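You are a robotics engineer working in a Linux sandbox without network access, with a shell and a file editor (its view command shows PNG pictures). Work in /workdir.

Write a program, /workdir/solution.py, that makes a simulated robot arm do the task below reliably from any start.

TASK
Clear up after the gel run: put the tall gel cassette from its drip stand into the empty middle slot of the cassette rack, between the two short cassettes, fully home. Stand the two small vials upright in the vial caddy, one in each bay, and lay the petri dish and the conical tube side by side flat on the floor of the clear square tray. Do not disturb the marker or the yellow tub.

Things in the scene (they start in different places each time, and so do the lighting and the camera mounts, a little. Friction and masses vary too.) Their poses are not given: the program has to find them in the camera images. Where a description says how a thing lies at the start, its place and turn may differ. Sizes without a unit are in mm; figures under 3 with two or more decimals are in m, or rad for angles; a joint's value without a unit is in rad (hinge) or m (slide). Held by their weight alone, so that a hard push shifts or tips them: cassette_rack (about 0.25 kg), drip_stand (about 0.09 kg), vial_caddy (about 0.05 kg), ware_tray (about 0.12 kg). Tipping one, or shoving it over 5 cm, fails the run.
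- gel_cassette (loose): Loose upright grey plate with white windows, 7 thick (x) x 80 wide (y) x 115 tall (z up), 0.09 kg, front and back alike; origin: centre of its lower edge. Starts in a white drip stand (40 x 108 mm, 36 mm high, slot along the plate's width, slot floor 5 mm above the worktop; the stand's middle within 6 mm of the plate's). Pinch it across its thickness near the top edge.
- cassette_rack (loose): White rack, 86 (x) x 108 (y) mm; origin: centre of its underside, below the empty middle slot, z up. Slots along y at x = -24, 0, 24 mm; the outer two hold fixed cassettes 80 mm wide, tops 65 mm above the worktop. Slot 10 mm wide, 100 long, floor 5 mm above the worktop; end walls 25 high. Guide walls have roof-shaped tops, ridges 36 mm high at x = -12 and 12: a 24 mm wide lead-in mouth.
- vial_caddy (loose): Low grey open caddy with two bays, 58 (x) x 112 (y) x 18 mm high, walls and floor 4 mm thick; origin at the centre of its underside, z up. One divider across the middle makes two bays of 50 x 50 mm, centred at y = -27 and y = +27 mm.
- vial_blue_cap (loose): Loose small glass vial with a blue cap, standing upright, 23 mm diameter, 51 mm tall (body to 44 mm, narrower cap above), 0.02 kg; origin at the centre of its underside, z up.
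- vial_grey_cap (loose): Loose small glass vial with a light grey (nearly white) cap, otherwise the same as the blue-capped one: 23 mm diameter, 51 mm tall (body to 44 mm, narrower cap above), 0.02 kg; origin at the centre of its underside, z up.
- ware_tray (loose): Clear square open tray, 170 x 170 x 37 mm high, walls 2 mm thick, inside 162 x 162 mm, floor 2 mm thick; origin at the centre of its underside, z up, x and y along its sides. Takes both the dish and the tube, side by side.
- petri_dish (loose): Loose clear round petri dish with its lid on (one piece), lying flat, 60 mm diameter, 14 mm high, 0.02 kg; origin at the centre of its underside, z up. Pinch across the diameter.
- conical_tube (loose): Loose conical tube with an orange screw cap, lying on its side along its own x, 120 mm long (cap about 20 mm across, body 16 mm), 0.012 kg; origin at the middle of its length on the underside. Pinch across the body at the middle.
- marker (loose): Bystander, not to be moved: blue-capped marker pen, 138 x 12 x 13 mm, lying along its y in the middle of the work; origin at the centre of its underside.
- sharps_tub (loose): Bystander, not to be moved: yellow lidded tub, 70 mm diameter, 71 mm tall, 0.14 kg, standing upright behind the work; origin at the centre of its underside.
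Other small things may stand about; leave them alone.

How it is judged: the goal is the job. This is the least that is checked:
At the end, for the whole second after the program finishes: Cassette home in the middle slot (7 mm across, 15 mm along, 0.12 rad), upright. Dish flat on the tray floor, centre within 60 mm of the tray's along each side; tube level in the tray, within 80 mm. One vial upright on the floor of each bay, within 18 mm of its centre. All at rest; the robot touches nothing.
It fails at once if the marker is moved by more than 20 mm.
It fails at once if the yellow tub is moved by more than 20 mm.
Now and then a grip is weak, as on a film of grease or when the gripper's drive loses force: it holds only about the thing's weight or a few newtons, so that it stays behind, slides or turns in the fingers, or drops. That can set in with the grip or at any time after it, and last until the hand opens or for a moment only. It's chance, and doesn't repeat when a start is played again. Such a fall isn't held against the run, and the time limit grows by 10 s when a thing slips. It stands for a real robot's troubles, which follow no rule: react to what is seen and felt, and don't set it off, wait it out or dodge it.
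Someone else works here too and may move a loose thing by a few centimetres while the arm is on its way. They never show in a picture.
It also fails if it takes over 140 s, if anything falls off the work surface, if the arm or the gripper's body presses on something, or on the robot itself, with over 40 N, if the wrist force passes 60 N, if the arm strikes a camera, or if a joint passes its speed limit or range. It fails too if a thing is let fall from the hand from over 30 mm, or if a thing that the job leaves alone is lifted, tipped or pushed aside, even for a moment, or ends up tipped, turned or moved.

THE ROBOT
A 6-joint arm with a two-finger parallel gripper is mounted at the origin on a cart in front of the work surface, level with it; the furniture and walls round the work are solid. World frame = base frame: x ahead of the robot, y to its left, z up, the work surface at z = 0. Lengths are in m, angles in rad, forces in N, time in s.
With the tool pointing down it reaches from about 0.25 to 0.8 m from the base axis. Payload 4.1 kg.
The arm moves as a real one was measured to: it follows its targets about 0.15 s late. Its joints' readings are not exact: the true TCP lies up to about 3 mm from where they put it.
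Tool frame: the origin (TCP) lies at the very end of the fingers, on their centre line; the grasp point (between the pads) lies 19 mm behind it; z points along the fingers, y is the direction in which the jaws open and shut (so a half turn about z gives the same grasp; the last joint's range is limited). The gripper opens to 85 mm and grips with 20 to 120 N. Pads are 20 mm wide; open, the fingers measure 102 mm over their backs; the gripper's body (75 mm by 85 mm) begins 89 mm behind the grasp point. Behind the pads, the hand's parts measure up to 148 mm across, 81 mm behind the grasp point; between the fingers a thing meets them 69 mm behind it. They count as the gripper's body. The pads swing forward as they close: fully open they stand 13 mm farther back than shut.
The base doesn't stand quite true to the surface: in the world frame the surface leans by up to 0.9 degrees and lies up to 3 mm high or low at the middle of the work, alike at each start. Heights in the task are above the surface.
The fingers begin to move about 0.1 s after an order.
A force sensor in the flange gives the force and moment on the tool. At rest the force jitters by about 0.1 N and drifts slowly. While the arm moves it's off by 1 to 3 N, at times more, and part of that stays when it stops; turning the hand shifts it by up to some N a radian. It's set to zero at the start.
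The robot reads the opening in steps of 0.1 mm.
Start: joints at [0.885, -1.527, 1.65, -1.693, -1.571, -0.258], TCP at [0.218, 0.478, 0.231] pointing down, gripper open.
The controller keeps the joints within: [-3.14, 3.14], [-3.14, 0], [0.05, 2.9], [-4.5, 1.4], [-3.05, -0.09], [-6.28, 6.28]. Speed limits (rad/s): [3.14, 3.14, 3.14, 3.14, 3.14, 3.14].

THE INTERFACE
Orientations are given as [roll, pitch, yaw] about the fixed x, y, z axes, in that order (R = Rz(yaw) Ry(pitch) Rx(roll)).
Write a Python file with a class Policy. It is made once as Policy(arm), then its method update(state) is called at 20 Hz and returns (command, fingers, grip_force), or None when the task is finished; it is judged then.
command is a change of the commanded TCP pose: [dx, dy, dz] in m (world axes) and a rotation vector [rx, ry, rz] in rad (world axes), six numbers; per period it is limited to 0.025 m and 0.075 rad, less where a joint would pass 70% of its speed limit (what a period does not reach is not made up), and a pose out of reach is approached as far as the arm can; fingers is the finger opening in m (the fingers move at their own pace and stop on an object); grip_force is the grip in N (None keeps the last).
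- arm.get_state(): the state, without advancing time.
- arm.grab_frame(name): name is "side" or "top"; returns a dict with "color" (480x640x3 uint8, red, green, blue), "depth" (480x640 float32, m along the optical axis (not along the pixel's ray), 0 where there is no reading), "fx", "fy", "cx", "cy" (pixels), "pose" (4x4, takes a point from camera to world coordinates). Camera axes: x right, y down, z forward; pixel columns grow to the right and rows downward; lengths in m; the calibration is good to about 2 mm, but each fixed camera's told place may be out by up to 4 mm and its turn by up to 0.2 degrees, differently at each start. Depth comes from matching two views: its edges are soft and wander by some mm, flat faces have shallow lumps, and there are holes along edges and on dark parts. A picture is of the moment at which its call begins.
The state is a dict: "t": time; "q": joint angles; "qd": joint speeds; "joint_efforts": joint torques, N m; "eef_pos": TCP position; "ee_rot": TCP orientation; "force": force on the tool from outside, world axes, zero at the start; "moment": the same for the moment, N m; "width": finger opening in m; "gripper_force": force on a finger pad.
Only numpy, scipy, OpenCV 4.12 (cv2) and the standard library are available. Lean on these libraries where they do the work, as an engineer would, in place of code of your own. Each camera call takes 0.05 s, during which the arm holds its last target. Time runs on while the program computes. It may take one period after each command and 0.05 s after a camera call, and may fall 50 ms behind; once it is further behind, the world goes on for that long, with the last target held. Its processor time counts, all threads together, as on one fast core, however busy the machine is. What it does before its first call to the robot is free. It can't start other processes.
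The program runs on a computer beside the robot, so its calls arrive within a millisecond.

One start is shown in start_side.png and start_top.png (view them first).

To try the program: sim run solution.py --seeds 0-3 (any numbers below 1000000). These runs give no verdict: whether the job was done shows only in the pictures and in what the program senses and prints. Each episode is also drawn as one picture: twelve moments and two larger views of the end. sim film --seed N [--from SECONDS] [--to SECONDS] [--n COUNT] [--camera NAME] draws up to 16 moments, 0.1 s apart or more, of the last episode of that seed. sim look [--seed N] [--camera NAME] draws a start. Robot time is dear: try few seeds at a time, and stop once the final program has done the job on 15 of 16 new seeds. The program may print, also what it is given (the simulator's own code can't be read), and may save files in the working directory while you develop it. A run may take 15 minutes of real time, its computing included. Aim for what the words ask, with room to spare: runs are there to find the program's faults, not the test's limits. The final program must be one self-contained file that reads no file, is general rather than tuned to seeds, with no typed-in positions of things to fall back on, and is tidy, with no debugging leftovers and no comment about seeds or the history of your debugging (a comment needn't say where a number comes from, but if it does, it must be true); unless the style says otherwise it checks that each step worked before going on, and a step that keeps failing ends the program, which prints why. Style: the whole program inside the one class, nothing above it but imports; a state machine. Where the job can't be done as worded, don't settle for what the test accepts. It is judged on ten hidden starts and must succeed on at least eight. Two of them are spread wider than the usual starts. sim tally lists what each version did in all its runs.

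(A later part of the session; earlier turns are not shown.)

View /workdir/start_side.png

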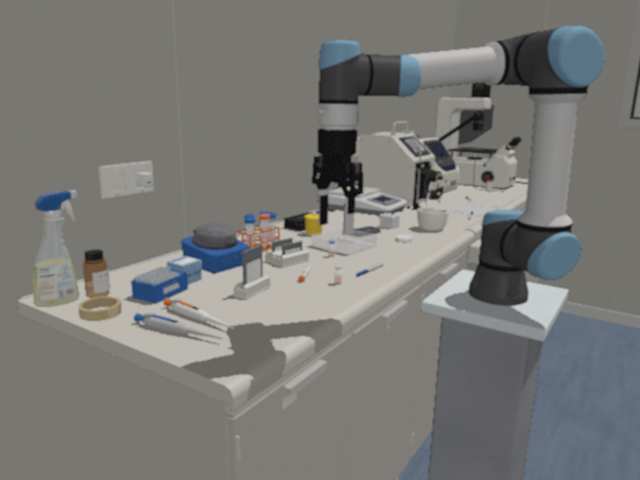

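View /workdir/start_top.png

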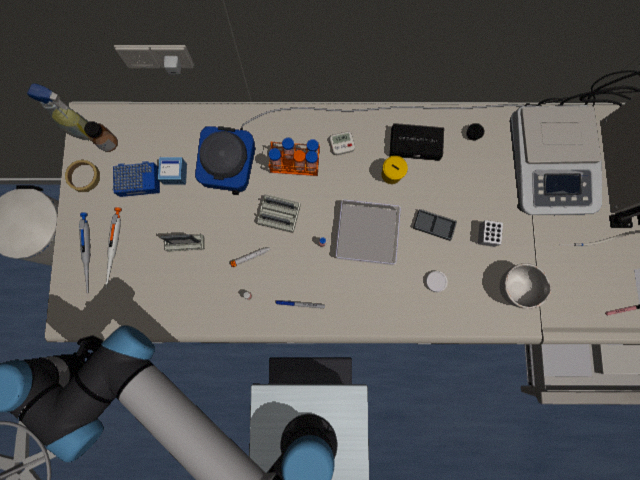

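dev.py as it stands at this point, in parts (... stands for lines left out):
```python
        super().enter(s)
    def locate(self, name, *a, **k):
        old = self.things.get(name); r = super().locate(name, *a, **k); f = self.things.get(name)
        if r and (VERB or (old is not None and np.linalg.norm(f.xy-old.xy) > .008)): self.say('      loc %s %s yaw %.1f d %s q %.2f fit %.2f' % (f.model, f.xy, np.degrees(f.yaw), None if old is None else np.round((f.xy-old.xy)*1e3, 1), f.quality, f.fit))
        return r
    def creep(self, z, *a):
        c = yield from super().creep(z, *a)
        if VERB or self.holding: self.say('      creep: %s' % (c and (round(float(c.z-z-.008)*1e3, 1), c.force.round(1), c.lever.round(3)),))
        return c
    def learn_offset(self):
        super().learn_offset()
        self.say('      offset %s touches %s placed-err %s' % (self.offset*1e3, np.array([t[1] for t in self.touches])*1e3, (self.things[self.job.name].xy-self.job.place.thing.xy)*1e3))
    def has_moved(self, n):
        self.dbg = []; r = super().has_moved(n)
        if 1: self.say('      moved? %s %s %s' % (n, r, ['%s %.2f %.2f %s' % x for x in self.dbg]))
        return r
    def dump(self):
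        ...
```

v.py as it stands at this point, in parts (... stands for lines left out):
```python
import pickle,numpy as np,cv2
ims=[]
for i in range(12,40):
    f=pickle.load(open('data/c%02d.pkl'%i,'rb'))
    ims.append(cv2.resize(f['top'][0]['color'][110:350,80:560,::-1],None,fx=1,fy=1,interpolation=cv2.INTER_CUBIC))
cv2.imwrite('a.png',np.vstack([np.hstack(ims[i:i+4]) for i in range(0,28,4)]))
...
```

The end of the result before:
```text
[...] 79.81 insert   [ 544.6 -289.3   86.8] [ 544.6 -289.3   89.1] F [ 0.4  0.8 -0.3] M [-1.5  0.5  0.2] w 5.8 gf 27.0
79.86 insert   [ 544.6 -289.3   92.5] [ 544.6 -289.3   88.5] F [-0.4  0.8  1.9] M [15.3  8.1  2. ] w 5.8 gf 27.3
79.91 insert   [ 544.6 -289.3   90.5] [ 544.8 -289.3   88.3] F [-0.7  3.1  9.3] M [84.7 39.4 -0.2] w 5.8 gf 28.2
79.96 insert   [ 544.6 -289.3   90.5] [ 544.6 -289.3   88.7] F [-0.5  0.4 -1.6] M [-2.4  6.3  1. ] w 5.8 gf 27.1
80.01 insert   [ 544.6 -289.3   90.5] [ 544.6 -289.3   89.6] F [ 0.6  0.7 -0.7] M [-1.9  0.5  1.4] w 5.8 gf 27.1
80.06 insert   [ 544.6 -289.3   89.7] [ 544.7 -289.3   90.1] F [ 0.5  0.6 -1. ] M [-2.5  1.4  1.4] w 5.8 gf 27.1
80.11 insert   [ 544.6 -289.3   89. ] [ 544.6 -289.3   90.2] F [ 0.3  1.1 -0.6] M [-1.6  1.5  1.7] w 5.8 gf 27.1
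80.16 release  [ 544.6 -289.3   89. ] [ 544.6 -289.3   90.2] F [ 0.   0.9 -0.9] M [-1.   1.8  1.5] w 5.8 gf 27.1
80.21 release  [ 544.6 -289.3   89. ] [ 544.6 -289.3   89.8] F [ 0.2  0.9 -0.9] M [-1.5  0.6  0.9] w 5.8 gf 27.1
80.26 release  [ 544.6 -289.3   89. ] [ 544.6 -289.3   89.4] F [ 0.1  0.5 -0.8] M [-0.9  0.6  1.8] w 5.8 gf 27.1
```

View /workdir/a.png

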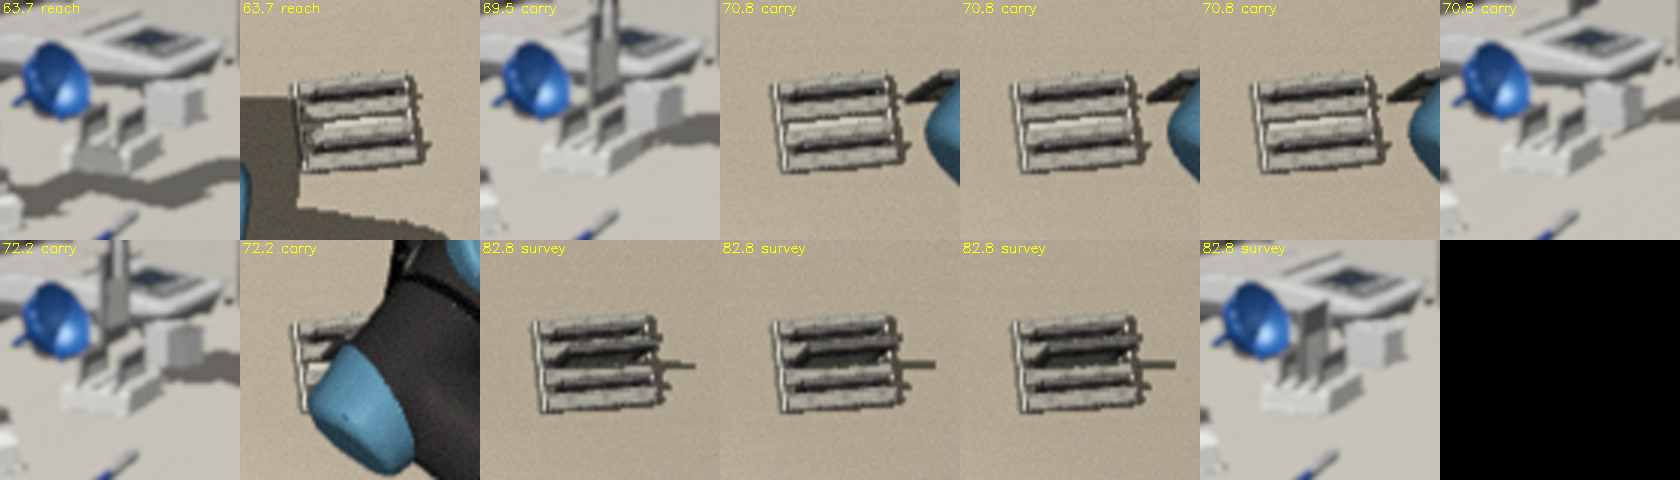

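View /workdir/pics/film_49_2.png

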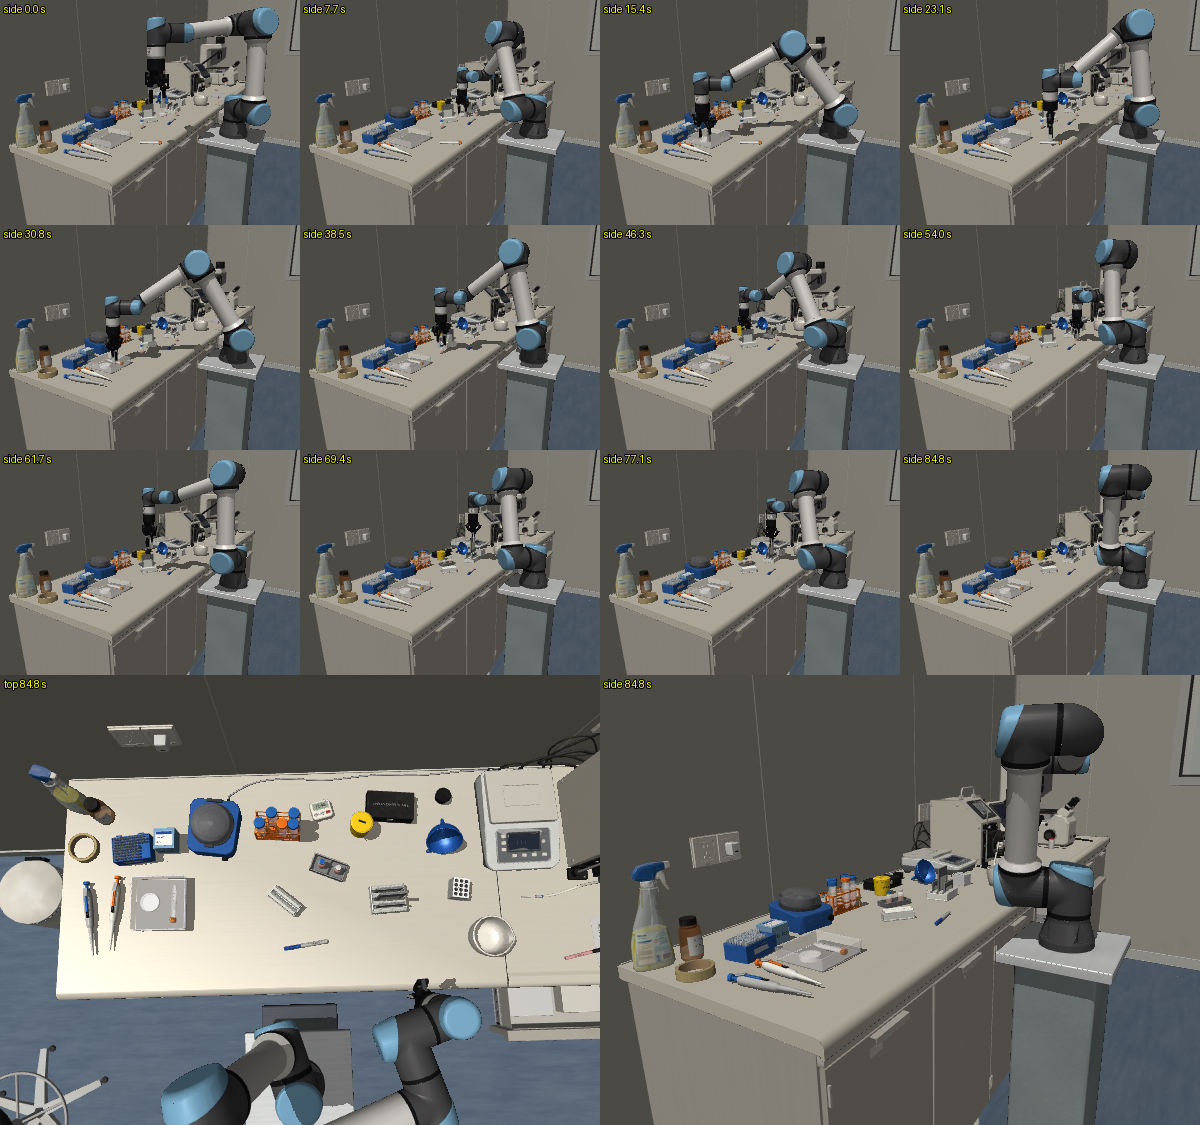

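```bash
cd /workdir; cp solution.py v1.py; python3 - <<'E'
s=open('solution.py').read()
def R(a,b):
    global s
    assert s.count(a)==1,(s.count(a),a)
    s=s.replace(a,b)
def B(a,b,new):
    global s
    i=s.index(a);j=s.index(b,i) if b else len(s)
    s=s[:i]+new+s[j:]
B('    """Clears up','    def __init__','''    """Clears up after the gel run.

    A state machine: each state is a generator method that yields one motion command per period and
    returns the name of the next state.

        survey -> choose -> inspect -> reach -> grip -> carry -> set_down | insert -> release -> check -> choose
        choose -> finish       once a look at the whole bench shows everything in place
        choose -> give_up      once what is left cannot be found or has failed too often
        trouble with an empty hand -> recover -> survey;   with a full one -> look_again -> carry

    Things are kept in the top camera's x and y, with heights above the worktop. A hand pose is
    (x, y, z, yaw, tilt about the jaws' axis); `to_robot` takes it to the arm's own frame.
    """

    DT = .05
    CELL = .004                                  # height map: cell size, corner and number of cells
    CORNER = np.array([.16, -.72])
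    GRID = (190, 360)
    SEARCH_CAP = .05                             # the coarse search ignores height above this
    ZOOM = 2                                     # the fine fit works on half pixels
    ARM_ABOVE = .15                              # anything seen higher than this is taken for the arm
    CRUISE = .175                                # fingertip height of the empty hand on its way
    CREEP = .012                                 # speed wherever a hard contact can happen
    FLANGE, WRIST = .208, .308                   # how far these lie behind the TCP
    TRIES = 5
    HOME = {"dish": "tray", "tube": "tray", "blue vial": "caddy", "grey vial": "caddy", "cassette": "rack"}
    SEARCH_ORDER = ("rack", "cassette", "tray", "tube", "marker", "dish", "blue vial", "grey vial", "caddy")

''')
B("        self.holding = self.surveyed","        self.enter(\"survey\")",'''        self.holding = self.surveyed = False
        self.forces, self.idle = [], np.zeros(3)             # recent force readings; the one in free air
        self.opening, self.grip_force = .085, 25.
''')
R('''        self.state, self.steps = state, getattr(self, state)()''','''        self.state, self.steps = state, getattr(self, state)()''')
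B("    def trouble(","    # ------------------------------------------------------------------ motion",'''    def trouble(self, what):
        self.reason = f"{self.job.name}: {what}"
        self.say(self.reason)
        return "look_again" if self.holding else "recover"

    def survey(self):
        """Find every thing, with the arm out of the camera's way."""
        if self.things:
            yield from self.park()
        yield from self.wait(.15)
        self.look()
        missing = [name for name in self.SEARCH_ORDER if not self.locate(name, anywhere=True)]
        for name in missing:
            self.things.pop(name, None)
        missing = [name for name in missing
                   if not (self.locate(name, anywhere=True) or self.locate_fallen(name) or name == "marker")]
        self.map_clutter()
        self.tries["survey"] = self.tries["survey"] + 1 if missing else 0
        if missing:
            self.reason = "cannot find the " + ", ".join(missing)
            self.say(self.reason)
            if self.tries["survey"] < 3:
                return "survey"
        self.surveyed = True
        return "choose"

    def choose(self):
        """Take the next thing that is not yet in place: one that may roll first, a hemmed-in one last."""
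        yield from ()
        undone = [name for name in self.HOME if not self.in_place(name)]
        if not undone:
            return "finish" if self.surveyed else "survey"
        able = [name for name in undone if name in self.things and self.HOME[name] in self.things
                and self.tries[name] < self.TRIES]
        if not able:
            return "give_up"
        room = {}
        for name in sorted(able, key=lambda name: self.things[name].model == name):
            room[name] = self.plan_grasp(name).room
            if room[name] > .006:
                break
        name = max(room, key=room.get)
        self.tries[name] += 1
        self.job = SimpleNamespace(name=name)
        return "inspect"

    def inspect(self):
        """Look again from close by, as things may have been moved, and plan the grasp."""
        name = self.job.name
        self.surveyed = False
        thing = self.things[name]
        if not (yield from self.look_at(name, thing.xy)):
            return self.trouble("is not seen where it was")
        if self.in_place(name):
            return "choose"
        self.job = self.plan_grasp(name)
        self.job.shifted = np.linalg.norm(self.things[name].xy - thing.xy) > .004
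        if self.job.room < .001:
            return self.trouble("no room for the fingers")
        return "reach"

    def reach(self):
        """Bring the open fingers down round the thing, slowly wherever they could land on something."""
        job = self.job
        self.opening = job.opening
        pose = self.to_robot(job.pose)
        worktop = pose[2] - job.pose[2] + self.droop(job.opening, pose[4])
        doubt = .004 if self.touches else .009
        if not ((yield from self.travel(pose, max(self.target[2], worktop + self.CRUISE)))
                and (yield from self.move(self.at(pose, worktop + job.top + doubt + .002)))):
            return self.trouble("bumped into something on the way")
        yield from self.settle()
        if (job.shifted or self.tries[job.name] < 1.25) and self.has_moved(job.name):
            self.say(f"{job.name}: has been moved")
            self.tries[job.name] -= .5
            return "choose"
        jaws = self.turn(pose[3])[:, 1]
        lowest = worktop - 2 * doubt if job.probe else max(pose[2], worktop + job.slow - doubt - .003)
        for _ in range(4):
            contact = yield from self.creep(lowest)
            if contact is None or contact.z < worktop + job.highest + doubt:
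                break
            on_thing = contact.z - worktop < self.models[job.thing.model].height + doubt
            pose[:2] += .0025 * np.sign(contact.lever @ jaws) * (1 if on_thing else -1) * jaws
            yield from self.move(self.at(pose, contact.z + .003))
            yield from self.settle()
        else:
            return self.trouble("a finger keeps landing on something")
        if contact is None and job.probe:
            return self.trouble("the fingers did not find the worktop beside it")
        if contact is not None:
            if job.probe and job.thing.model == job.name:
                self.touches.append((job.pose[:2], contact.z - worktop + self.felt_height(job.pose[:2])))
            pose[2] = contact.z + .0015 + self.droop(job.width, pose[4]) - self.droop(job.opening, pose[4])
        if not (yield from self.move(pose, .06)):
            return self.trouble("a finger met something")
        yield from self.settle()
        return "grip"

    def grip(self):
        """Close the fingers, the last part slowly, and check by their opening that the thing is between them."""
        job = self.job
        self.grip_force = job.force
        for opening in np.arange(min(job.opening, job.width + .016), job.width - .002, -.003):
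            self.opening = opening
            yield np.zeros(6)
            for _ in range(10):
                if self.now["width"] > opening + .016:
                    yield np.zeros(6)
        yield from self.fingers(0.)
        width = self.now["width"]
        if not max(job.width - .007, .003) < width < job.width + .003:
            yield from self.fingers(job.opening)
            return self.trouble(f"the fingers closed to {width * 1000:.0f} mm")
        job.picked, job.offset, job.looks = self.target.copy(), self.offset.copy(), 0
        if self.things.pop(job.name).model == "cassette":
            self.things["stand"] = SimpleNamespace(model="stand", xy=job.thing.xy, yaw=job.thing.yaw)
        self.holding = True
        return "carry"

    def carry(self):
        """Carry the thing, no higher than need be, to just above its place."""
        job = self.job
        home = self.HOME[job.name]
        job.place = self.plan_lay_down() if job.lay_down else self.plan_place()
        pose = self.to_robot(job.place.pose)
        if not (yield from self.travel(pose, self.carry_height(job.place.pose[:2]), .3)):
            return self.trouble("bumped into something while carried")
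        if not job.lay_down:
            yield from self.wait(.1)
            moved = self.has_moved(home)
            if moved is not False and not job.looks:
                return self.trouble(f"the {home} has been moved" if moved else f"the {home} is out of sight")
        if not (yield from self.move(self.at(pose, pose[2] + job.place.lead))):
            return self.trouble("bumped into something while lowered")
        yield from self.settle()
        return "insert" if home == "rack" and not job.lay_down else "set_down"

    def look_again(self):
        """Keep hold of the thing, get clear and find its place afresh."""
        job = self.job
        job.looks += 1
        if job.looks > 3:
            return "give_up"
        yield from self.look_at(self.HOME[job.name])
        return "carry"

    def set_down(self):
        """Lower the thing until it is felt to stand on the floor of its place."""
        job = self.job
        pose = self.to_robot(job.place.pose)
        contact = yield from self.creep(pose[2] - .008, 1.5)
        if contact is not None:
            if contact.z > pose[2] + .009 and not (job.looks or job.lay_down):
                return self.trouble("touched down too early")
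            yield from self.move(self.at(pose, contact.z + .0005))
        return "release"

    def insert(self):
        """Feel the cassette into the slot, giving way to whatever stops it short of home."""
        pose = self.to_robot(self.job.place.pose)
        across, along = self.turn(self.things["rack"].yaw).T
        flats = []
        for _ in range(12):
            contact = yield from self.creep(pose[2] - .008)
            short = 0 if contact is None else contact.z - pose[2]
            if short < .005:
                break
            if short > .04 and not self.job.looks:
                return self.trouble("landed on top of something")
            push, step = contact.force[:2] @ across / max(contact.force[2], 1), np.zeros(5)
            if abs(push) > .35:                              # the sloping roof of a guide wall
                step[:2] = np.clip(short - .022, .002, .004) * np.sign(push) * across
                step[3] = .012 * np.sign(contact.twist) * (abs(contact.twist) > .03)
                flats = []
            else:                                            # an end wall, a ridge, or the floor after a slip
                flats.append(short)
                if len(flats) >= 4 and np.ptp(flats[-4:]) < .002:
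                    break
                step[:2] = -.005 * np.sign(contact.lever @ along) * along if len(flats) % 2 else \\
                    .003 * np.sign(push) * across
            yield from self.move(self.at(self.target + step, contact.z + .003))
            yield from self.settle()
        else:
            return self.trouble("will not go into the slot")
        if contact is not None:
            yield from self.move(self.at(self.target, contact.z + .0005))
        return "release"

    def release(self):
        job = self.job
        yield from self.settle()
        self.holding = False
        job.left = self.target.copy()
        yield from self.fingers(job.place.opening)
        self.things[job.name] = job.place.thing
        if not (yield from self.rise()):
            return self.trouble("the fingers caught on something")
        return "choose" if job.lay_down else "check"

    def check(self):
        """See that the thing is where it was put; just where also tells the camera's offset."""
        job = self.job
        waiting = [self.things[name].xy for name in self.HOME if name in self.things and not self.in_place(name)]
        if not waiting:
            return "survey"
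        yield from self.look_at(self.HOME[job.name], waiting[0])
        if not (self.things[job.name] is not job.place.thing and self.in_place(job.name)):
            return self.trouble("is not in place after being set down")
        self.say(f"{job.name}: in place")
        self.learn_offset()
        return "choose"

    def recover(self):
        """Stop, and take the empty hand straight up."""
        yield from self.wait(.3)
        yield from self.rise()
        return "survey"

    def finish(self):
        yield from self.wait(.2)
        self.say("done: everything is in place")

    def give_up(self):
        yield from self.rise()
        undone = ", ".join(name for name in self.HOME if not self.in_place(name))
        self.say(f"giving up; not in place: {undone}; last trouble: {self.reason}")

''')
R('''    def felt_height(''','''    def droop(self, opening, tilt):
        """How far the lowest corner of the fingers lies below the TCP."""
        return .011 * abs(np.sin(tilt)) - self.setback(opening) * np.cos(tilt)

    def felt_height(''')
B("    def move(self","    def fingers(",'''    def move(self, goal, speed=.25):
        """Move smoothly in a straight line; back off and return False on a bump."""
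        start, change = self.target.copy(), goal - self.target
        distance, angle = np.linalg.norm(change[:3]), np.linalg.norm(change[3:])
        heading = change[:3] / max(distance, 1e-6) * (distance > .002)
        swing = abs(np.arctan2(goal[1], goal[0]) - np.arctan2(start[1], start[0]))
        seconds = np.pi / 2 * max(distance / speed, angle / 1.3, (angle + swing) / 1.8, abs(change[4]) / .8)
        count = int(np.ceil(max(seconds, np.sqrt(distance / .35)) / self.DT))
        for i in range(1, count + 1):
            if i > 4 and (self.forces[0] - self.forces[-1]) @ heading > 8 and (self.idle - self.forces[-1]) @ heading > 6:
                back = np.r_[self.now["eef_pos"] - .004 * heading, self.target[3:]]
                while (gap := np.linalg.norm(back - self.target)) > 1e-6:
                    yield self.step_to(self.target + (back - self.target) * min(1, .02 / gap))
                return False
            yield self.step_to(start + change * (1 - np.cos(np.pi * i / count)) / 2)
        return True

    def travel(self, goal, height, speed=.42):
        """Rise to the given height, move across to above the goal with the hand upright, then tilt it."""
        start = self.at(self.target, max(height, self.target[2]))
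        goal = self.at(goal, height)
        for pose, pace in ((start, .25), (np.r_[start[:4], 0], .25), (np.r_[goal[:4], 0], speed), (goal, .25)):
            if abs(pose - self.target).max() > .001 and not (yield from self.move(pose, pace)):
                return False
        return True

    def rise(self):
        height = self.surface(self.target) + self.CRUISE
        return (yield from self.travel(np.r_[self.target[:4], 0.], max(height, self.target[2])))

    def creep(self, z, limit=2.5):
        """Go down slowly towards z; on contact spring back and report it."""
        force, moment = np.mean(self.forces[-2:], 0), np.array(self.now["moment"])
        self.idle = force
        arm = self.attitude(self.target).apply((0, 0, self.FLANGE))
        if self.holding:
            arm += self.attitude(self.target).apply(self.job.foot)
        for _ in range(int((self.target[2] - z) / (self.CREEP * self.DT)) + 5):
            felt = self.now["force"] - force
            if felt[2] > limit or np.linalg.norm(felt) > 2 * limit:
                contact = SimpleNamespace(z=self.now["eef_pos"][2], force=felt)
                peak = self.now
                yield self.step_to(self.at(self.target, contact.z + .004))
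                peak = max(peak, self.now, key=lambda state: state["force"][2])
                turning = peak["moment"] - moment - np.cross(arm, peak["force"] - force)
                contact.lever = np.array([-turning[1], turning[0]]) / max(peak["force"][2] - force[2], limit)
                contact.twist = turning[2]
                yield self.step_to(self.at(self.target, contact.z + .002))
                yield from self.wait(.1)
                return contact
            yield self.step_to(self.at(self.target, max(z, self.target[2] - self.CREEP * self.DT)))
        return None

''')
B("    def look_at(","    def park(",'''    def look_at(self, name, onward=None):
        """Look from where the arm does not hide the thing, and update it and all else that is in view."""
        thing = self.things[name]
        nearest = .36 if self.holding else .24               # a held thing stays over the bench
        spots = [np.array([x, y]) for x in np.arange(nearest, .62, .06) for y in np.arange(-.48, .5, .06)]
        height = self.CRUISE + (self.job.hang if self.holding else 0)
        xy = self.viewpoint(self.outline(thing), spots, height, thing.xy if onward is None else onward)
        yield from self.travel(np.r_[xy, 0, self.target[3], 0], height + self.surface(xy))
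        yield from self.wait(.15)
        self.look()
        for other in [*self.HOME, "rack", "tray", "caddy"]:
            if other in self.things and (name in (other, self.HOME.get(other)) or self.in_view(self.things[other])):
                self.locate(other)
        return self.things[name] is not thing

    def in_view(self, thing):
        columns, rows = np.int32(self.project(self.placed(thing, "solid"))).T
        return not self.view.hidden[rows.clip(0, 479), columns.clip(0, 639)].any()

''')
B("        if name == \"cassette\":\n            return thing.model","    def hand_points",'''        if name == "cassette":
            return thing.model == "racked cassette" and x < .006 and y < .014
        if thing.model != name:
            return False
        if name == "dish":
            return max(x, y) < .054
        if name == "tube":
            return abs((self.placed(thing)[:, :2] - home.xy) @ self.turn(home.yaw)).max() < .087
        return x < .016 and abs(y - .027) < .016

''')
B("    def hand_points","    def obstacles",'''    def hand_points(self, opening):
        """Points on the outside of the hand and wrist, in the tool frame."""
        half, back = opening / 2, self.setback(opening)
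        rows = [(.011, half + out, back + up) for out in (0, .009) for up in (0, .012, .025)]
        rows += [(.014, half + .013, back + .04), (.018, half + .02, back + .055), (.02, max(half + .027, .05), .08),
                 (.02, max(half + .032, .064), .1), (.02, half, .07), (.02, 0, .088), (.038, .02, .108)]
        rows += [(w, y, z) for z in (.108, .13, .155, .18, .21) for w, y in ((.043, 0), (.03, .042))]
        return np.array([(x, s * y, -z) for w, y, z in rows for x in (-w, 0, w) for s in (-1, 1)])

''')
R("np.linalg.norm(points[:, :2] - xy, axis=1) < .22])","np.linalg.norm(points[:, :2] - xy, axis=1) < .25])")
B("    def plan_grasp(","    def carry_height",'''    def reachable(self, pose):
        """Whether the wrist, behind a tilted hand, is neither cramped nor stretched."""
        wrist = pose[:3] - self.attitude(pose).apply((0, 0, self.WRIST))
        return pose[4] == 0 or .31 < np.linalg.norm(wrist[:2]) < .76

    def pinches(self, name, thing):
        """How a thing that lies like this can be pinched.

        Each way is (turn from the thing's x, place along its x, fingertip height, tilt, swing): swing is the
        turn about the jaws' axis that sets the thing right, or lays it flat if it cannot be stood up at once.
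        """
        m = self.models[thing.model]
        any_way = np.radians(np.arange(0, 180, 12))
        if thing.model == name == "dish":
            return [(turn, 0, .0015, 0, 0) for turn in any_way]
        if thing.model == name == "tube":
            return [(0, along, .0015, 0, 0) for along in (.004, .016, -.008)]
        if name == "cassette" and m.pitch is None:
            return [(np.pi / 2, 0, m.height - .035, 0, 0)]
        if m.pitch is None:
            return [(turn, 0, .02, 0, 0) for turn in any_way]
        ways = []
        if m.pitch == 0:
            along = .033 if name == "cassette" else 0
            ways = [(0, along, .0015 + self.droop(0, tilt), tilt, np.pi / 2) for tilt in np.radians((45, 33))]
        return ways + [(0, along, max(m.middle + along * np.tan(m.pitch) - .013, .0015), 0, -m.pitch)
                       for along in m.radius * np.array([0, .3, -.3])]

    def plan_grasp(self, name):
        """Of the ways to pinch a thing, the one that leaves the fingers most room."""
        thing = self.things[name]
        m = self.models[thing.model]
        width, openings = {
            "dish": (.06, (.085, .078, .072)),
            "tube": (.016, (.05, .04, .033, .027)),
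            "cassette": (.007, (.05, .036)) if m.pitch is None else (.08, (.085,)),
        }.get(name, (.023, (.06, .048, .038)))
        axis = self.turn(thing.yaw)[:, 0]
        gap, options = self.room_near(thing.xy, name), []
        for opening in openings:
            hand = self.hand_points(opening)
            for turn, along, tip, tilt, swing in self.pinches(name, thing):
                yaw = self.nearest_yaw(thing.yaw + turn)
                sense = np.sign(np.cos(yaw - thing.yaw - turn))
                pose = np.r_[thing.xy + along * axis, tip, yaw, sense * tilt]
                pose[:3] += self.attitude(pose).apply((0, 0, self.setback(width)))
                room = gap(self.attitude(pose).apply(hand) + pose[:3])
                lay_down = m.pitch is not None and self.HOME[name] != "tray" and not tilt
                score = (min(room, (opening - width) / 2 + .002) - .001 * abs(yaw - self.target[3])
                         + .001 * tilt - .05 * abs(along) * (not tilt) + .02 * (bool(tilt) and room > .004))
                if self.reachable(pose):
                    options.append((score, SimpleNamespace(pose=pose, room=room, opening=opening, tip=tip,
                                                           swing=sense * swing, lay_down=lay_down)))
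        job = max(options, key=lambda option: option[0])[1]
        job.name, job.thing, job.width, job.force = name, thing, width, 60. if width > .07 else 25.
        if job.pose[4]:                                      # the foot is the point that is to be set down
            foot = np.r_[thing.xy + m.corners[:, 0].min() * axis, m.middle]
        else:
            foot = np.r_[thing.xy, m.underside]
        job.foot = self.attitude(job.pose).inv().apply(foot - job.pose[:3])
        job.hang = np.linalg.norm(job.foot) + .01 if job.swing else max(job.foot[2], 0)
        job.probe = job.tip - self.droop(0, job.pose[4]) < .004
        job.highest = (0 if width > .07 else .003) if job.probe else max(m.middle - .006, 0) * (m.pitch is not None)
        job.top, job.slow = m.height, m.height if m.pitch is None else 0
        pads = (self.attitude(job.pose).apply(self.hand_points(job.opening)[:36]) + job.pose[:3])[:, :2]
        others = self.obstacles(name)
        beside = others[cKDTree(pads).query(others[:, :2], distance_upper_bound=.01)[0] < .01, 2]
        if beside.size and beside.max() > job.tip:
            job.top, job.slow = max(job.top, beside.max()), min(job.slow, beside.max())
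        return job

    def placement(self, xy, floor, yaw, model):
        """The hand pose that puts the held thing's foot at xy, and the thing as it will then lie."""
        job = self.job
        pose = np.r_[xy, floor, yaw, job.pose[4] - job.swing]
        pose[:3] -= self.attitude(pose).apply(job.foot)
        return pose, SimpleNamespace(model=model, xy=xy, yaw=job.thing.yaw + yaw - job.pose[3])

    def plan_place(self):
        """Of the ways to put the held thing in its place, the one with most room."""
        job = self.job
        home, quarter = self.things[self.HOME[job.name]], np.pi / 2
        if home.model == "tray":
            floor, lead, opening = .002, .02, job.width + .016
            asides, twist = ((.034, .04), 0) if job.name == "dish" else ((.04, .02, .052), quarter)
            spots = [(self.turn(k * quarter) @ (aside, 0), k * quarter + twist) for aside in asides for k in range(4)]
        elif home.model == "caddy":
            floor, lead, opening = .004, .026, .044
            taken = [(self.things[name].xy - home.xy) @ self.turn(home.yaw)[:, 1]
                     for name in ("blue vial", "grey vial") if self.in_place(name)]
            spots = [((0, y), twist) for y in (-.027, .027) for twist in np.radians(np.arange(0, 180, 15))
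                     if not any(y * other > 0 for other in taken)]
        else:
            floor, lead, opening = .005, .068, min(job.width + .023, .085)
            spots = [((0, 0), 0 if job.swing else quarter)]
        gap, hand, options = self.room_near(home.xy), self.hand_points(opening), []
        for spot, twist in spots:
            for flip in (0, np.pi):
                yaw = self.nearest_yaw(home.yaw + twist + flip, 2 * np.pi)
                pose, thing = self.placement(home.xy + self.turn(home.yaw) @ spot, floor, yaw,
                                             "racked cassette" if job.name == "cassette" else job.name)
                room = gap(self.attitude(pose).apply(hand) + pose[:3])
                if home.model == "tray":
                    room = min(room, gap(self.placed(thing, "solid")))
                score = (min(room, .014) - .0006 * abs(yaw - self.target[3]) - (not self.reachable(pose))
                         - .002 * abs(np.cos(twist)) * (home.model == "caddy"))
                options.append((score, pose, thing))
        _, pose, thing = max(options, key=lambda option: option[0])
        return SimpleNamespace(pose=pose, thing=thing, lead=lead, opening=opening)

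    def plan_lay_down(self):
        """A clear patch of worktop on which to lay a fallen thing so that a tilted hand can take it."""
        job = self.job
        tree, options = cKDTree(self.obstacles()[:, :2]), []
        for xy in (np.array([x, y]) for x in np.arange(.36, .6, .03) for y in np.arange(-.42, .43, .03)):
            for twist in (-1.3, 0, 1.3):
                heading = np.arctan2(xy[1], xy[0]) + twist
                yaw = self.nearest_yaw(heading - job.thing.yaw + job.pose[3], 2 * np.pi)
                behind = self.turn(heading)[:, 0]
                clear = min(tree.query(xy)[0], tree.query(xy + .06 * behind)[0] + .02, .1)
                if .34 < np.linalg.norm(xy + .24 * behind) < .73:
                    options.append((clear - .08 * np.linalg.norm(xy - self.target[:2]) - .004 * abs(yaw - self.target[3]),
                                    xy, yaw))
        _, xy, yaw = max(options, key=lambda option: option[0])
        pose, thing = self.placement(xy, 0., yaw, f"{job.name} at 0")
        return SimpleNamespace(pose=pose, thing=thing, lead=.025, opening=min(job.width + .02, .085))

''')
R("load = points[aside < self.models[self.job.name].radius + .025, 2]","load = points[aside < self.models[self.job.thing.model].radius + .025, 2]")
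R("        if self.models[job.thing.model].period:\n","        if self.models[job.thing.model].period or job.looks:\n")
R('''        plate = [box(7, 80, 5, 120, -.8, side=-1.)]
''','''        def pitched(boxes, degrees):
            """Boxes lying along x, with the +x end (or the -x end) raised, as a flight of steps."""
            cos, sin, steps = np.cos(np.radians(degrees)), np.sin(np.radians(degrees)), []
            lowest = min((outline[:, 0] * sin).min() for outline, *_ in boxes)
            for outline, z0, z1, grey, _, red in boxes:
                length, width = np.ptp(outline, axis=0)
                cuts = np.linspace(*outline[:2, 0], int(length * abs(sin) / 3) + 2)
                steps += [box((b - a) * cos, width, z0 + up, z1 + up, grey, red, x=(a + b) / 2 * cos)
                          for a, b in zip(cuts, cuts[1:]) for up in [(a + b) / 2 * sin - lowest]]
            return steps

        plate = [box(7, 80, 5, 120, -.8, side=-1.)]
        tube = rod(16, -48, 47, .3, axis=9) + rod(9, -60, -48, .3, axis=8) + rod(20, 47, 60, -.2, 1.)
''')
B('            "dish": (0,','    def build_model','''            "perched cassette": (180, [box(7, 80, 25, 140, -.8, side=-1.)]),
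            "dish": (0, [disc(60, 0, 14, .3, side=-.2)]),
            "tube": (360, tube),
            "marker": (360, rod(12, -69, 21, .2) + rod(13, 21, 69, -1., -.6)),
            "blue vial": (0, glass + [disc(18, 44, 51, -.4, -1.)]),
            "grey vial": (0, glass + [disc(18, 44, 51, .3)]),
        }
        models = {name: self.build_model(prisms, np.radians(period)) for name, (period, prisms) in parts.items()}
        models["cassette"].underside, models["perched cassette"].underside = .005, .025
        barrel = rod(23, -25.5, -2, -.2, .5) + rod(23, -2, 18.5, 0)
        fallen = {                                           # name: (thickness, pitches, boxes; the top end is +x)
            "dish": (14, (17, 33), [box(6, 2 * np.sqrt(900 - x * x), 0, 14, .3, x=x) for x in range(-27, 28, 6)]),
            "tube": (18, (-18, 18), tube),
            "blue vial": (23, (0, -20, 20), barrel + rod(18, 18.5, 25.5, -.5, -1., axis=11.5)),
            "grey vial": (23, (0, -20, 20), barrel + rod(18, 18.5, 25.5, .2, axis=11.5)),
            "cassette": (7, (0, 18, 35), [box(115, 80, 0, 7, -.8), box(72, 64, 7, 7.2, -.1, x=-12)]),
        }
        for name, (thickness, pitches, boxes) in fallen.items():
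            for pitch in pitches:
                m = models[f"{name} at {pitch}"] = self.build_model(pitched(boxes, pitch), 2 * np.pi)
                m.pitch = np.radians(pitch)
                m.underside = m.corners[:, 0].max() * abs(np.tan(m.pitch))
                m.middle = m.underside + thickness / 2000
        return models

''')
R("m = SimpleNamespace(period=period, templates=[])","m = SimpleNamespace(period=period, templates=[], pitch=None, underside=0., middle=0.)")
B("    def locate(self","    @staticmethod\n    def slopes",'''    def search(self, name, model, near=(.5, 0), within=(.32, .62), contents=()):
        """The best fit of a model among the coarse search's candidates, or None."""
        others = [thing for other, thing in self.things.items()
                  if other not in (name, self.HOME.get(name), "stand") and thing.model != model]
        fits = []
        for guess in self.candidates(model, self.without(others, 3), near, within)[:6]:
            fits.append(self.refine(guess, contents))
            if fits[-1].quality > 1.25 and (len(fits) > 1 or "vial" not in name):
                break
        return max(fits, key=lambda fit: fit.quality, default=None)

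    def plate_top(self, xy):
        """Points near xy that are higher than the rack's own cassettes."""
        points = self.view.points[self.view.known & (self.view.height > .085)]
        return points[np.linalg.norm(points[:, :2] - xy, axis=1) < .06]

    def believable(self, name, found):
        if found is None or found.quality < .9:
            return False
        if name == "cassette" and self.models[found.model].pitch is None:
            top = self.plate_top(found.xy)
            return len(top) > 15 and found.fit > .6 and np.percentile(top[:, 2], 90) < .124
        return "vial" not in name or found.terms[2] > .15

    def keep(self, name, found):
        found.marks = [self.marks(view, found) for view in (self.side, self.view)]
        self.things[name] = found
        if found.model == "cassette":
            self.things.pop("stand", None)

    def locate(self, name, anywhere=False):
        """Update where a thing is from the last look; False if it is not seen."""
        last = self.things.get(name)
        contents = [thing for other, thing in self.things.items() if self.HOME.get(other) == name]
        model = last.model if last else name
        if model == "perched cassette":
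            return self.locate_in_rack()
        if name == "rack":
            model = "racked cassette" if last and len(self.plate_top(last.xy)) > 15 else "rack"
            contents = [thing for thing in contents if thing.model != model]
        found = last and self.refine(SimpleNamespace(model=model, xy=last.xy, yaw=last.yaw), contents)
        if not last or found.quality < 1.1 or np.linalg.norm(found.xy - last.xy) > .005:
            area = {} if anywhere else dict(near=last.xy, within=.08)
            found = self.search(name, model, contents=contents, **area)
        if not self.believable(name, found):
            return False
        self.keep(name, found)
        return True

    def locate_in_rack(self):
        """Find the cassette standing in the rack, whether home or not."""
        rack = self.things.get("rack")
        top = self.plate_top(rack.xy) if rack else ()
        if len(top) <= 15:
            return False
        found = self.refine(SimpleNamespace(model="racked cassette", xy=rack.xy, yaw=rack.yaw))
        if not self.believable("cassette", found):
            found = SimpleNamespace(model="perched cassette", xy=top[:, :2].mean(0), yaw=rack.yaw)
        self.keep("cassette", found)
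        return True

    def locate_fallen(self, name):
        """Find a thing that has been dropped and lies on its side, or leans on something."""
        if name == "cassette" and self.locate_in_rack():
            return True
        contents = [thing for other, thing in self.things.items() if other == self.HOME.get(name) == "rack"]
        fits = [self.search(name, model, contents=contents) for model in self.models if model.startswith(f"{name} at")]
        fits = [fit for fit in fits if self.believable(name, fit)]
        if fits:
            self.keep(name, max(fits, key=lambda fit: fit.quality + .1 * (self.models[fit.model].pitch == 0)))
        return bool(fits)

''')
B("    def has_moved(",None,'''    def has_moved(self, name):
        """Whether a camera finds the thing's patch clearly better elsewhere; None if neither finds it at all."""
        span, verdict = 22, None
        for camera, (centre, size, mask, then) in zip(("side", "top"), self.things[name].marks):
            now = self.slopes(np.float32(self.arm.grab_frame(camera)["color"]), centre, size + 2 * span)
            common = sum(cv2.matchTemplate(a, b, cv2.TM_CCORR) for a, b in zip(now, then))
            energy = cv2.matchTemplate(sum((a ** 2).sum(2) for a in now), mask, cv2.TM_CCORR)
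            match = 2 * common / (energy + sum((b ** 2).sum() for b in then))
            shift = abs(np.array(np.unravel_index(match.argmax(), match.shape)) - span).max()
            if shift > 1 and match.max() > max(.45, match[span, span] + .12):
                return True
            if shift <= 1 and match.max() > .35:
                verdict = False
        return verdict
''')
open('solution.py','w').write(s)
d=open('dev.py').read()
d=d.replace("self.dbg = []; ","").replace("if 1: self.say('      moved? %s %s %s' % (n, r, ['%s %.2f %.2f %s' % x for x in self.dbg]))","if r is not False: self.say('      moved? %s %s' % (n, r))")
d=d.replace("f.quality, f.fit","getattr(f,'quality',0), getattr(f,'fit',0)")
d=d.replace("    def creep(","""    def locate_fallen(self, name):
        r = super().locate_fallen(name); f = self.things.get(name)
        self.say('      fallen %s %s' % (name, f and (f.model, f.xy, round(np.degrees(f.yaw)), getattr(f,'quality',0), getattr(f,'fit',0), getattr(f,'terms',0))))
        return r
    def creep(""")
d=d.replace("c.lever.round(3))","c.lever.round(3), round(float(c.twist),3))")
open('dev.py','w').write(d)
E
cat > t3.py <<'E'
import pickle,time,sys,glob,numpy as np,cv2
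from solution import Policy
from t2 import Arm
np.set_printoptions(precision=3,suppress=True,linewidth=200)
t=time.time();p0=Policy(None);print('init',time.time()-t)
Policy.make_models=lambda s:p0.models
tops=[]
for i in range(40):
    f=pickle.load(open('data/c%02d.pkl'%i,'rb'));p=Policy(Arm(f))
    t=time.time()
    while p.state in('survey','choose') : p.update(f['st'])
    T=time.time()-t
    tp=p.plate_top(p.things['cassette'].xy) if 'cassette' in p.things else np.zeros((1,3));tops.append((len(tp),*np.percentile(tp[:,2],[50,90,100])))
    o=[]
    for n in p.HOME:
        if n not in p.things: o.append(n+' MISSING');continue
        j=p.job=p.plan_grasp(n);pl=p.plan_place()
        o.append('%s %2.0f/%2.0f top%3.0f|%2.0f'%(n[:4],j.room*1e3,j.opening*1e3,j.top*1e3,1e3*p.room_near(pl.pose[:2])(p.attitude(pl.pose).apply(p.hand_points(pl.opening))+pl.pose[:3])))
    print(i,'%.2f'%T,'  '.join(o),'minq %.2f'%min(t.quality for t in p.things.values()),len(p.things))
print(np.min(tops,0),np.max(tops,0))
E
python3 t3.py
```

```text
init 0.3795614242553711
0 1.03 dish 17/85 top 14|20  tube 20/50 top 19|14  blue 20/60 top 51| 8  grey 20/60 top 51| 8  cass 20/50 top120|20 minq 1.23 9
1 0.94 dish 20/85 top 14|20  tube 20/50 top 19|14  blue 20/60 top 51| 8  grey 20/60 top 51| 8  cass 20/50 top120|20 minq 1.20 9
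2 0.65 dish 17/85 top 14|20  tube 20/50 top 19|14  blue 20/60 top 51| 8  grey 20/60 top 51| 8  cass 20/50 top120|20 minq 1.37 9
3 0.81 dish 17/85 top 14|20  tube 20/50 top 19|14  blue 20/60 top 51| 8  grey 20/60 top 51| 8  cass 20/50 top120|20 minq 1.16 9
4 0.66 dish 20/85 top 14|20  tube 20/50 top 19|14  blue 20/60 top 51| 8  grey 20/60 top 51| 8  cass 20/50 top120|20 minq 1.28 9
   0.0 s  cannot find the cassette
   0.0 s  cannot find the cassette
   0.0 s  cannot find the cassette
5 3.82 dish 20/85 top 14|20  tube 20/50 top 19|14  blue 20/60 top 51| 8  grey 20/60 top 51| 8  cassette MISSING minq 1.14 8
6 0.95 dish 20/85 top 14|20  tube 20/50 top 19|14  blue 20/60 top 51| 8  grey 20/60 top 51| 8  cass 20/50 top120|20 minq 1.20 9
7 0.69 dish 20/85 top 14|20  tube 20/50 top 19|14  blue 20/60 top 51| 8  grey 20/60 top 51| 8  cass 20/50 top120|20 minq 1.42 9
8 0.89 dish 19/85 top 14|20  tube 20/50 top 19|14  blue 20/60 top 51| 8  grey 20/60 top 51| 8  cass 20/50 top120|20 minq 1.21 9
9 0.67 dish 20/85 top 14|20  tube 20/50 top 19|14  blue 20/60 top 51| 8  grey 20/60 top 51| 8  cass 20/50 top120|20 minq 1.32 9
10 0.81 dish 20/85 top 14|20  tube 20/50 top 19|14  blue 20/60 top 51| 8  grey 20/60 top 51| 8  cass 20/50 top120|20 minq 1.13 9
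11 0.87 dish 20/85 top 14|20  tube 20/50 top 19|14  blue 20/60 top 51| 8  grey 20/60 top 51| 8  cass 20/50 top120|20 minq 1.24 9
12 0.78 dish 20/85 top 14|20  tube 20/50 top 19|14  blue 20/60 top 51| 8  grey 20/60 top 51| 8  cass 20/50 top120|20 minq 1.22 9
   0.0 s  cannot find the cassette
   0.0 s  cannot find the cassette
   0.0 s  cannot find the cassette
13 3.65 dish 20/85 top 14|20  tube 10/33 top 19|14  blue 20/60 top 51| 8  grey 20/60 top 51| 8  cassette MISSING minq 1.29 8
14 0.76 dish 20/85 top 14|20  tube 20/50 top 19|14  blue 20/60 top 51| 8  grey 20/60 top 51| 8  cass 20/50 top120|20 minq 1.21 9
15 0.83 dish 20/85 top 14|20  tube 20/50 top 19|14  blue 20/60 top 51| 8  grey 20/60 top 51| 8  cass 20/50 top120|20 minq 1.22 9
16 0.68 dish 20/85 top 14|20  tube 20/50 top 19|14  blue 20/60 top 51| 8  grey 20/60 top 51| 8  cass 20/50 top120|20 minq 1.26 9
17 0.81 dish 19/85 top 14|20  tube 20/50 top 19|14  blue 20/60 top 51| 8  grey 20/60 top 51| 8  cass 20/50 top120|20 minq 1.21 9
   0.0 s  cannot find the cassette
   0.0 s  cannot find the cassette
   0.0 s  cannot find the cassette
18 3.62 dish 20/85 top 14|20  tube 16/50 top 19|14  blue 20/60 top 51| 8  grey 20/60 top 51| 8  cassette MISSING minq 1.33 8
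19 1.07 dish 15/85 top 14|20  tube 20/50 top 19|14  blue 20/60 top 51| 8  grey 20/60 top 51| 8  cass 20/50 top120|20 minq 1.22 9
20 1.14 dish 20/85 top 14|20  tube 20/50 top 19|14  blue 20/60 top 51| 8  grey 20/60 top 51| 8  cass 20/50 top120|20 minq 1.10 9
21 0.65 dish 20/85 top 14|20  tube 20/50 top 19|14  blue 20/60 top 51| 8  grey 20/60 top 51| 8  cass 20/50 top120|20 minq 1.33 9
22 0.91 dish 19/85 top 14|20  tube 20/50 top 19|14  blue 20/60 top 51| 8  grey 20/60 top 51| 8  cass 20/50 top120|20 minq 1.21 9
23 1.03 dish 20/85 top 14|20  tube 20/50 top 19|14  blue 20/60 top 51| 8  grey 20/60 top 51| 8  cass 20/50 top120|20 minq 1.24 9
24 0.77 dish 20/85 top 14|20  tube 20/50 top 19|14  blue 20/60 top 51| 8  grey 20/60 top 51| 8  cass 20/50 top120|20 minq 1.17 9
25 0.91 dish 20/85 top 14|20  tube 20/50 top 19|14  blue 20/60 top 51| 8  grey 20/60 top 51| 8  cass 20/50 top120|20 minq 1.23 9
26 0.89 dish 19/85 top 14|20  tube 20/50 top 19|14  blue 20/60 top 51| 8  grey 20/60 top 51| 8  cass 20/50 top120|20 minq 1.22 9
27 0.62 dish 20/85 top 14|20  tube 20/50 top 19|14  blue 20/60 top 51| 8  grey 20/60 top 51| 8  cass 20/50 top120|20 minq 1.33 9
28 0.66 dish 20/85 top 14|20  tube 20/50 top 19|14  blue 20/60 top 51| 8  grey 20/60 top 51| 8  cass 20/50 top120|20 minq 1.31 9
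29 0.66 dish 20/85 top 14|20  tube 20/50 top 19|14  blue 20/60 top 51| 8  grey 20/60 top 51| 8  cass 20/50 top120|20 minq 1.29 9
30 0.79 dish 20/85 top 14|20  tube 20/50 top 19|14  blue 20/60 top 51| 8  grey 20/60 top 51| 8  cass 20/50 top120|20 minq 1.11 9
31 0.67 dish 20/85 top 14|20  tube 20/50 top 19|14  blue 20/60 top 51| 8  grey 20/60 top 51| 8  cass 20/50 top120|20 minq 1.27 9
   0.0 s  cannot find the cassette
   0.0 s  cannot find the cassette
   0.0 s  cannot find the cassette
32 3.41 dish 20/85 top 14|20  tube 20/50 top 19|14  blue 20/60 top 51| 8  grey 20/60 top 51| 8  cassette MISSING minq 1.44 8
   0.0 s  cannot find the cassette
   0.0 s  cannot find the cassette
   0.0 s  cannot find the cassette
33 4.11 dish 20/85 top 14|20  tube 20/50 top 19|14  blue 20/60 top 51| 8  grey 20/60 top 51| 8  cassette MISSING minq 1.18 8
34 0.67 dish 20/85 top 14|20  tube 20/50 top 19|14  blue 20/60 top 51| 8  grey 20/60 top 51| 8  cass 20/50 top120|20 minq 1.39 9
35 0.85 dish 20/85 top 14|20  tube 20/50 top 19|14  blue 20/60 top 51| 8  grey 20/60 top 51| 8  cass 20/50 top120|20 minq 1.16 9
36 0.68 dish 20/85 top 14|20  tube 20/50 top 19|14  blue 20/60 top 51| 8  grey 20/60 top 51| 8  cass 20/50 top120|20 minq 1.28 9
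37 0.83 dish 20/85 top 14|20  tube 15/40 top 19|14  blue 20/60 top 51| 8  grey 20/60 top 51| 8  cass 20/50 top120|20 minq 1.23 9
38 0.69 dish 20/85 top 14|20  tube 20/50 top 19|14  blue 20/60 top 51| 8  grey 20/60 top 51| 8  cass 20/50 top120|20 minq 1.46 9
39 1.08 dish 20/85 top 14|20  tube 20/50 top 19|14  blue 20/60 top 51| 8  grey 20/60 top 51| 8  cass 20/50 top120|20 minq 1.10 9
[1. 0. 0. 0.] [139.      0.101   0.109   0.112]
```

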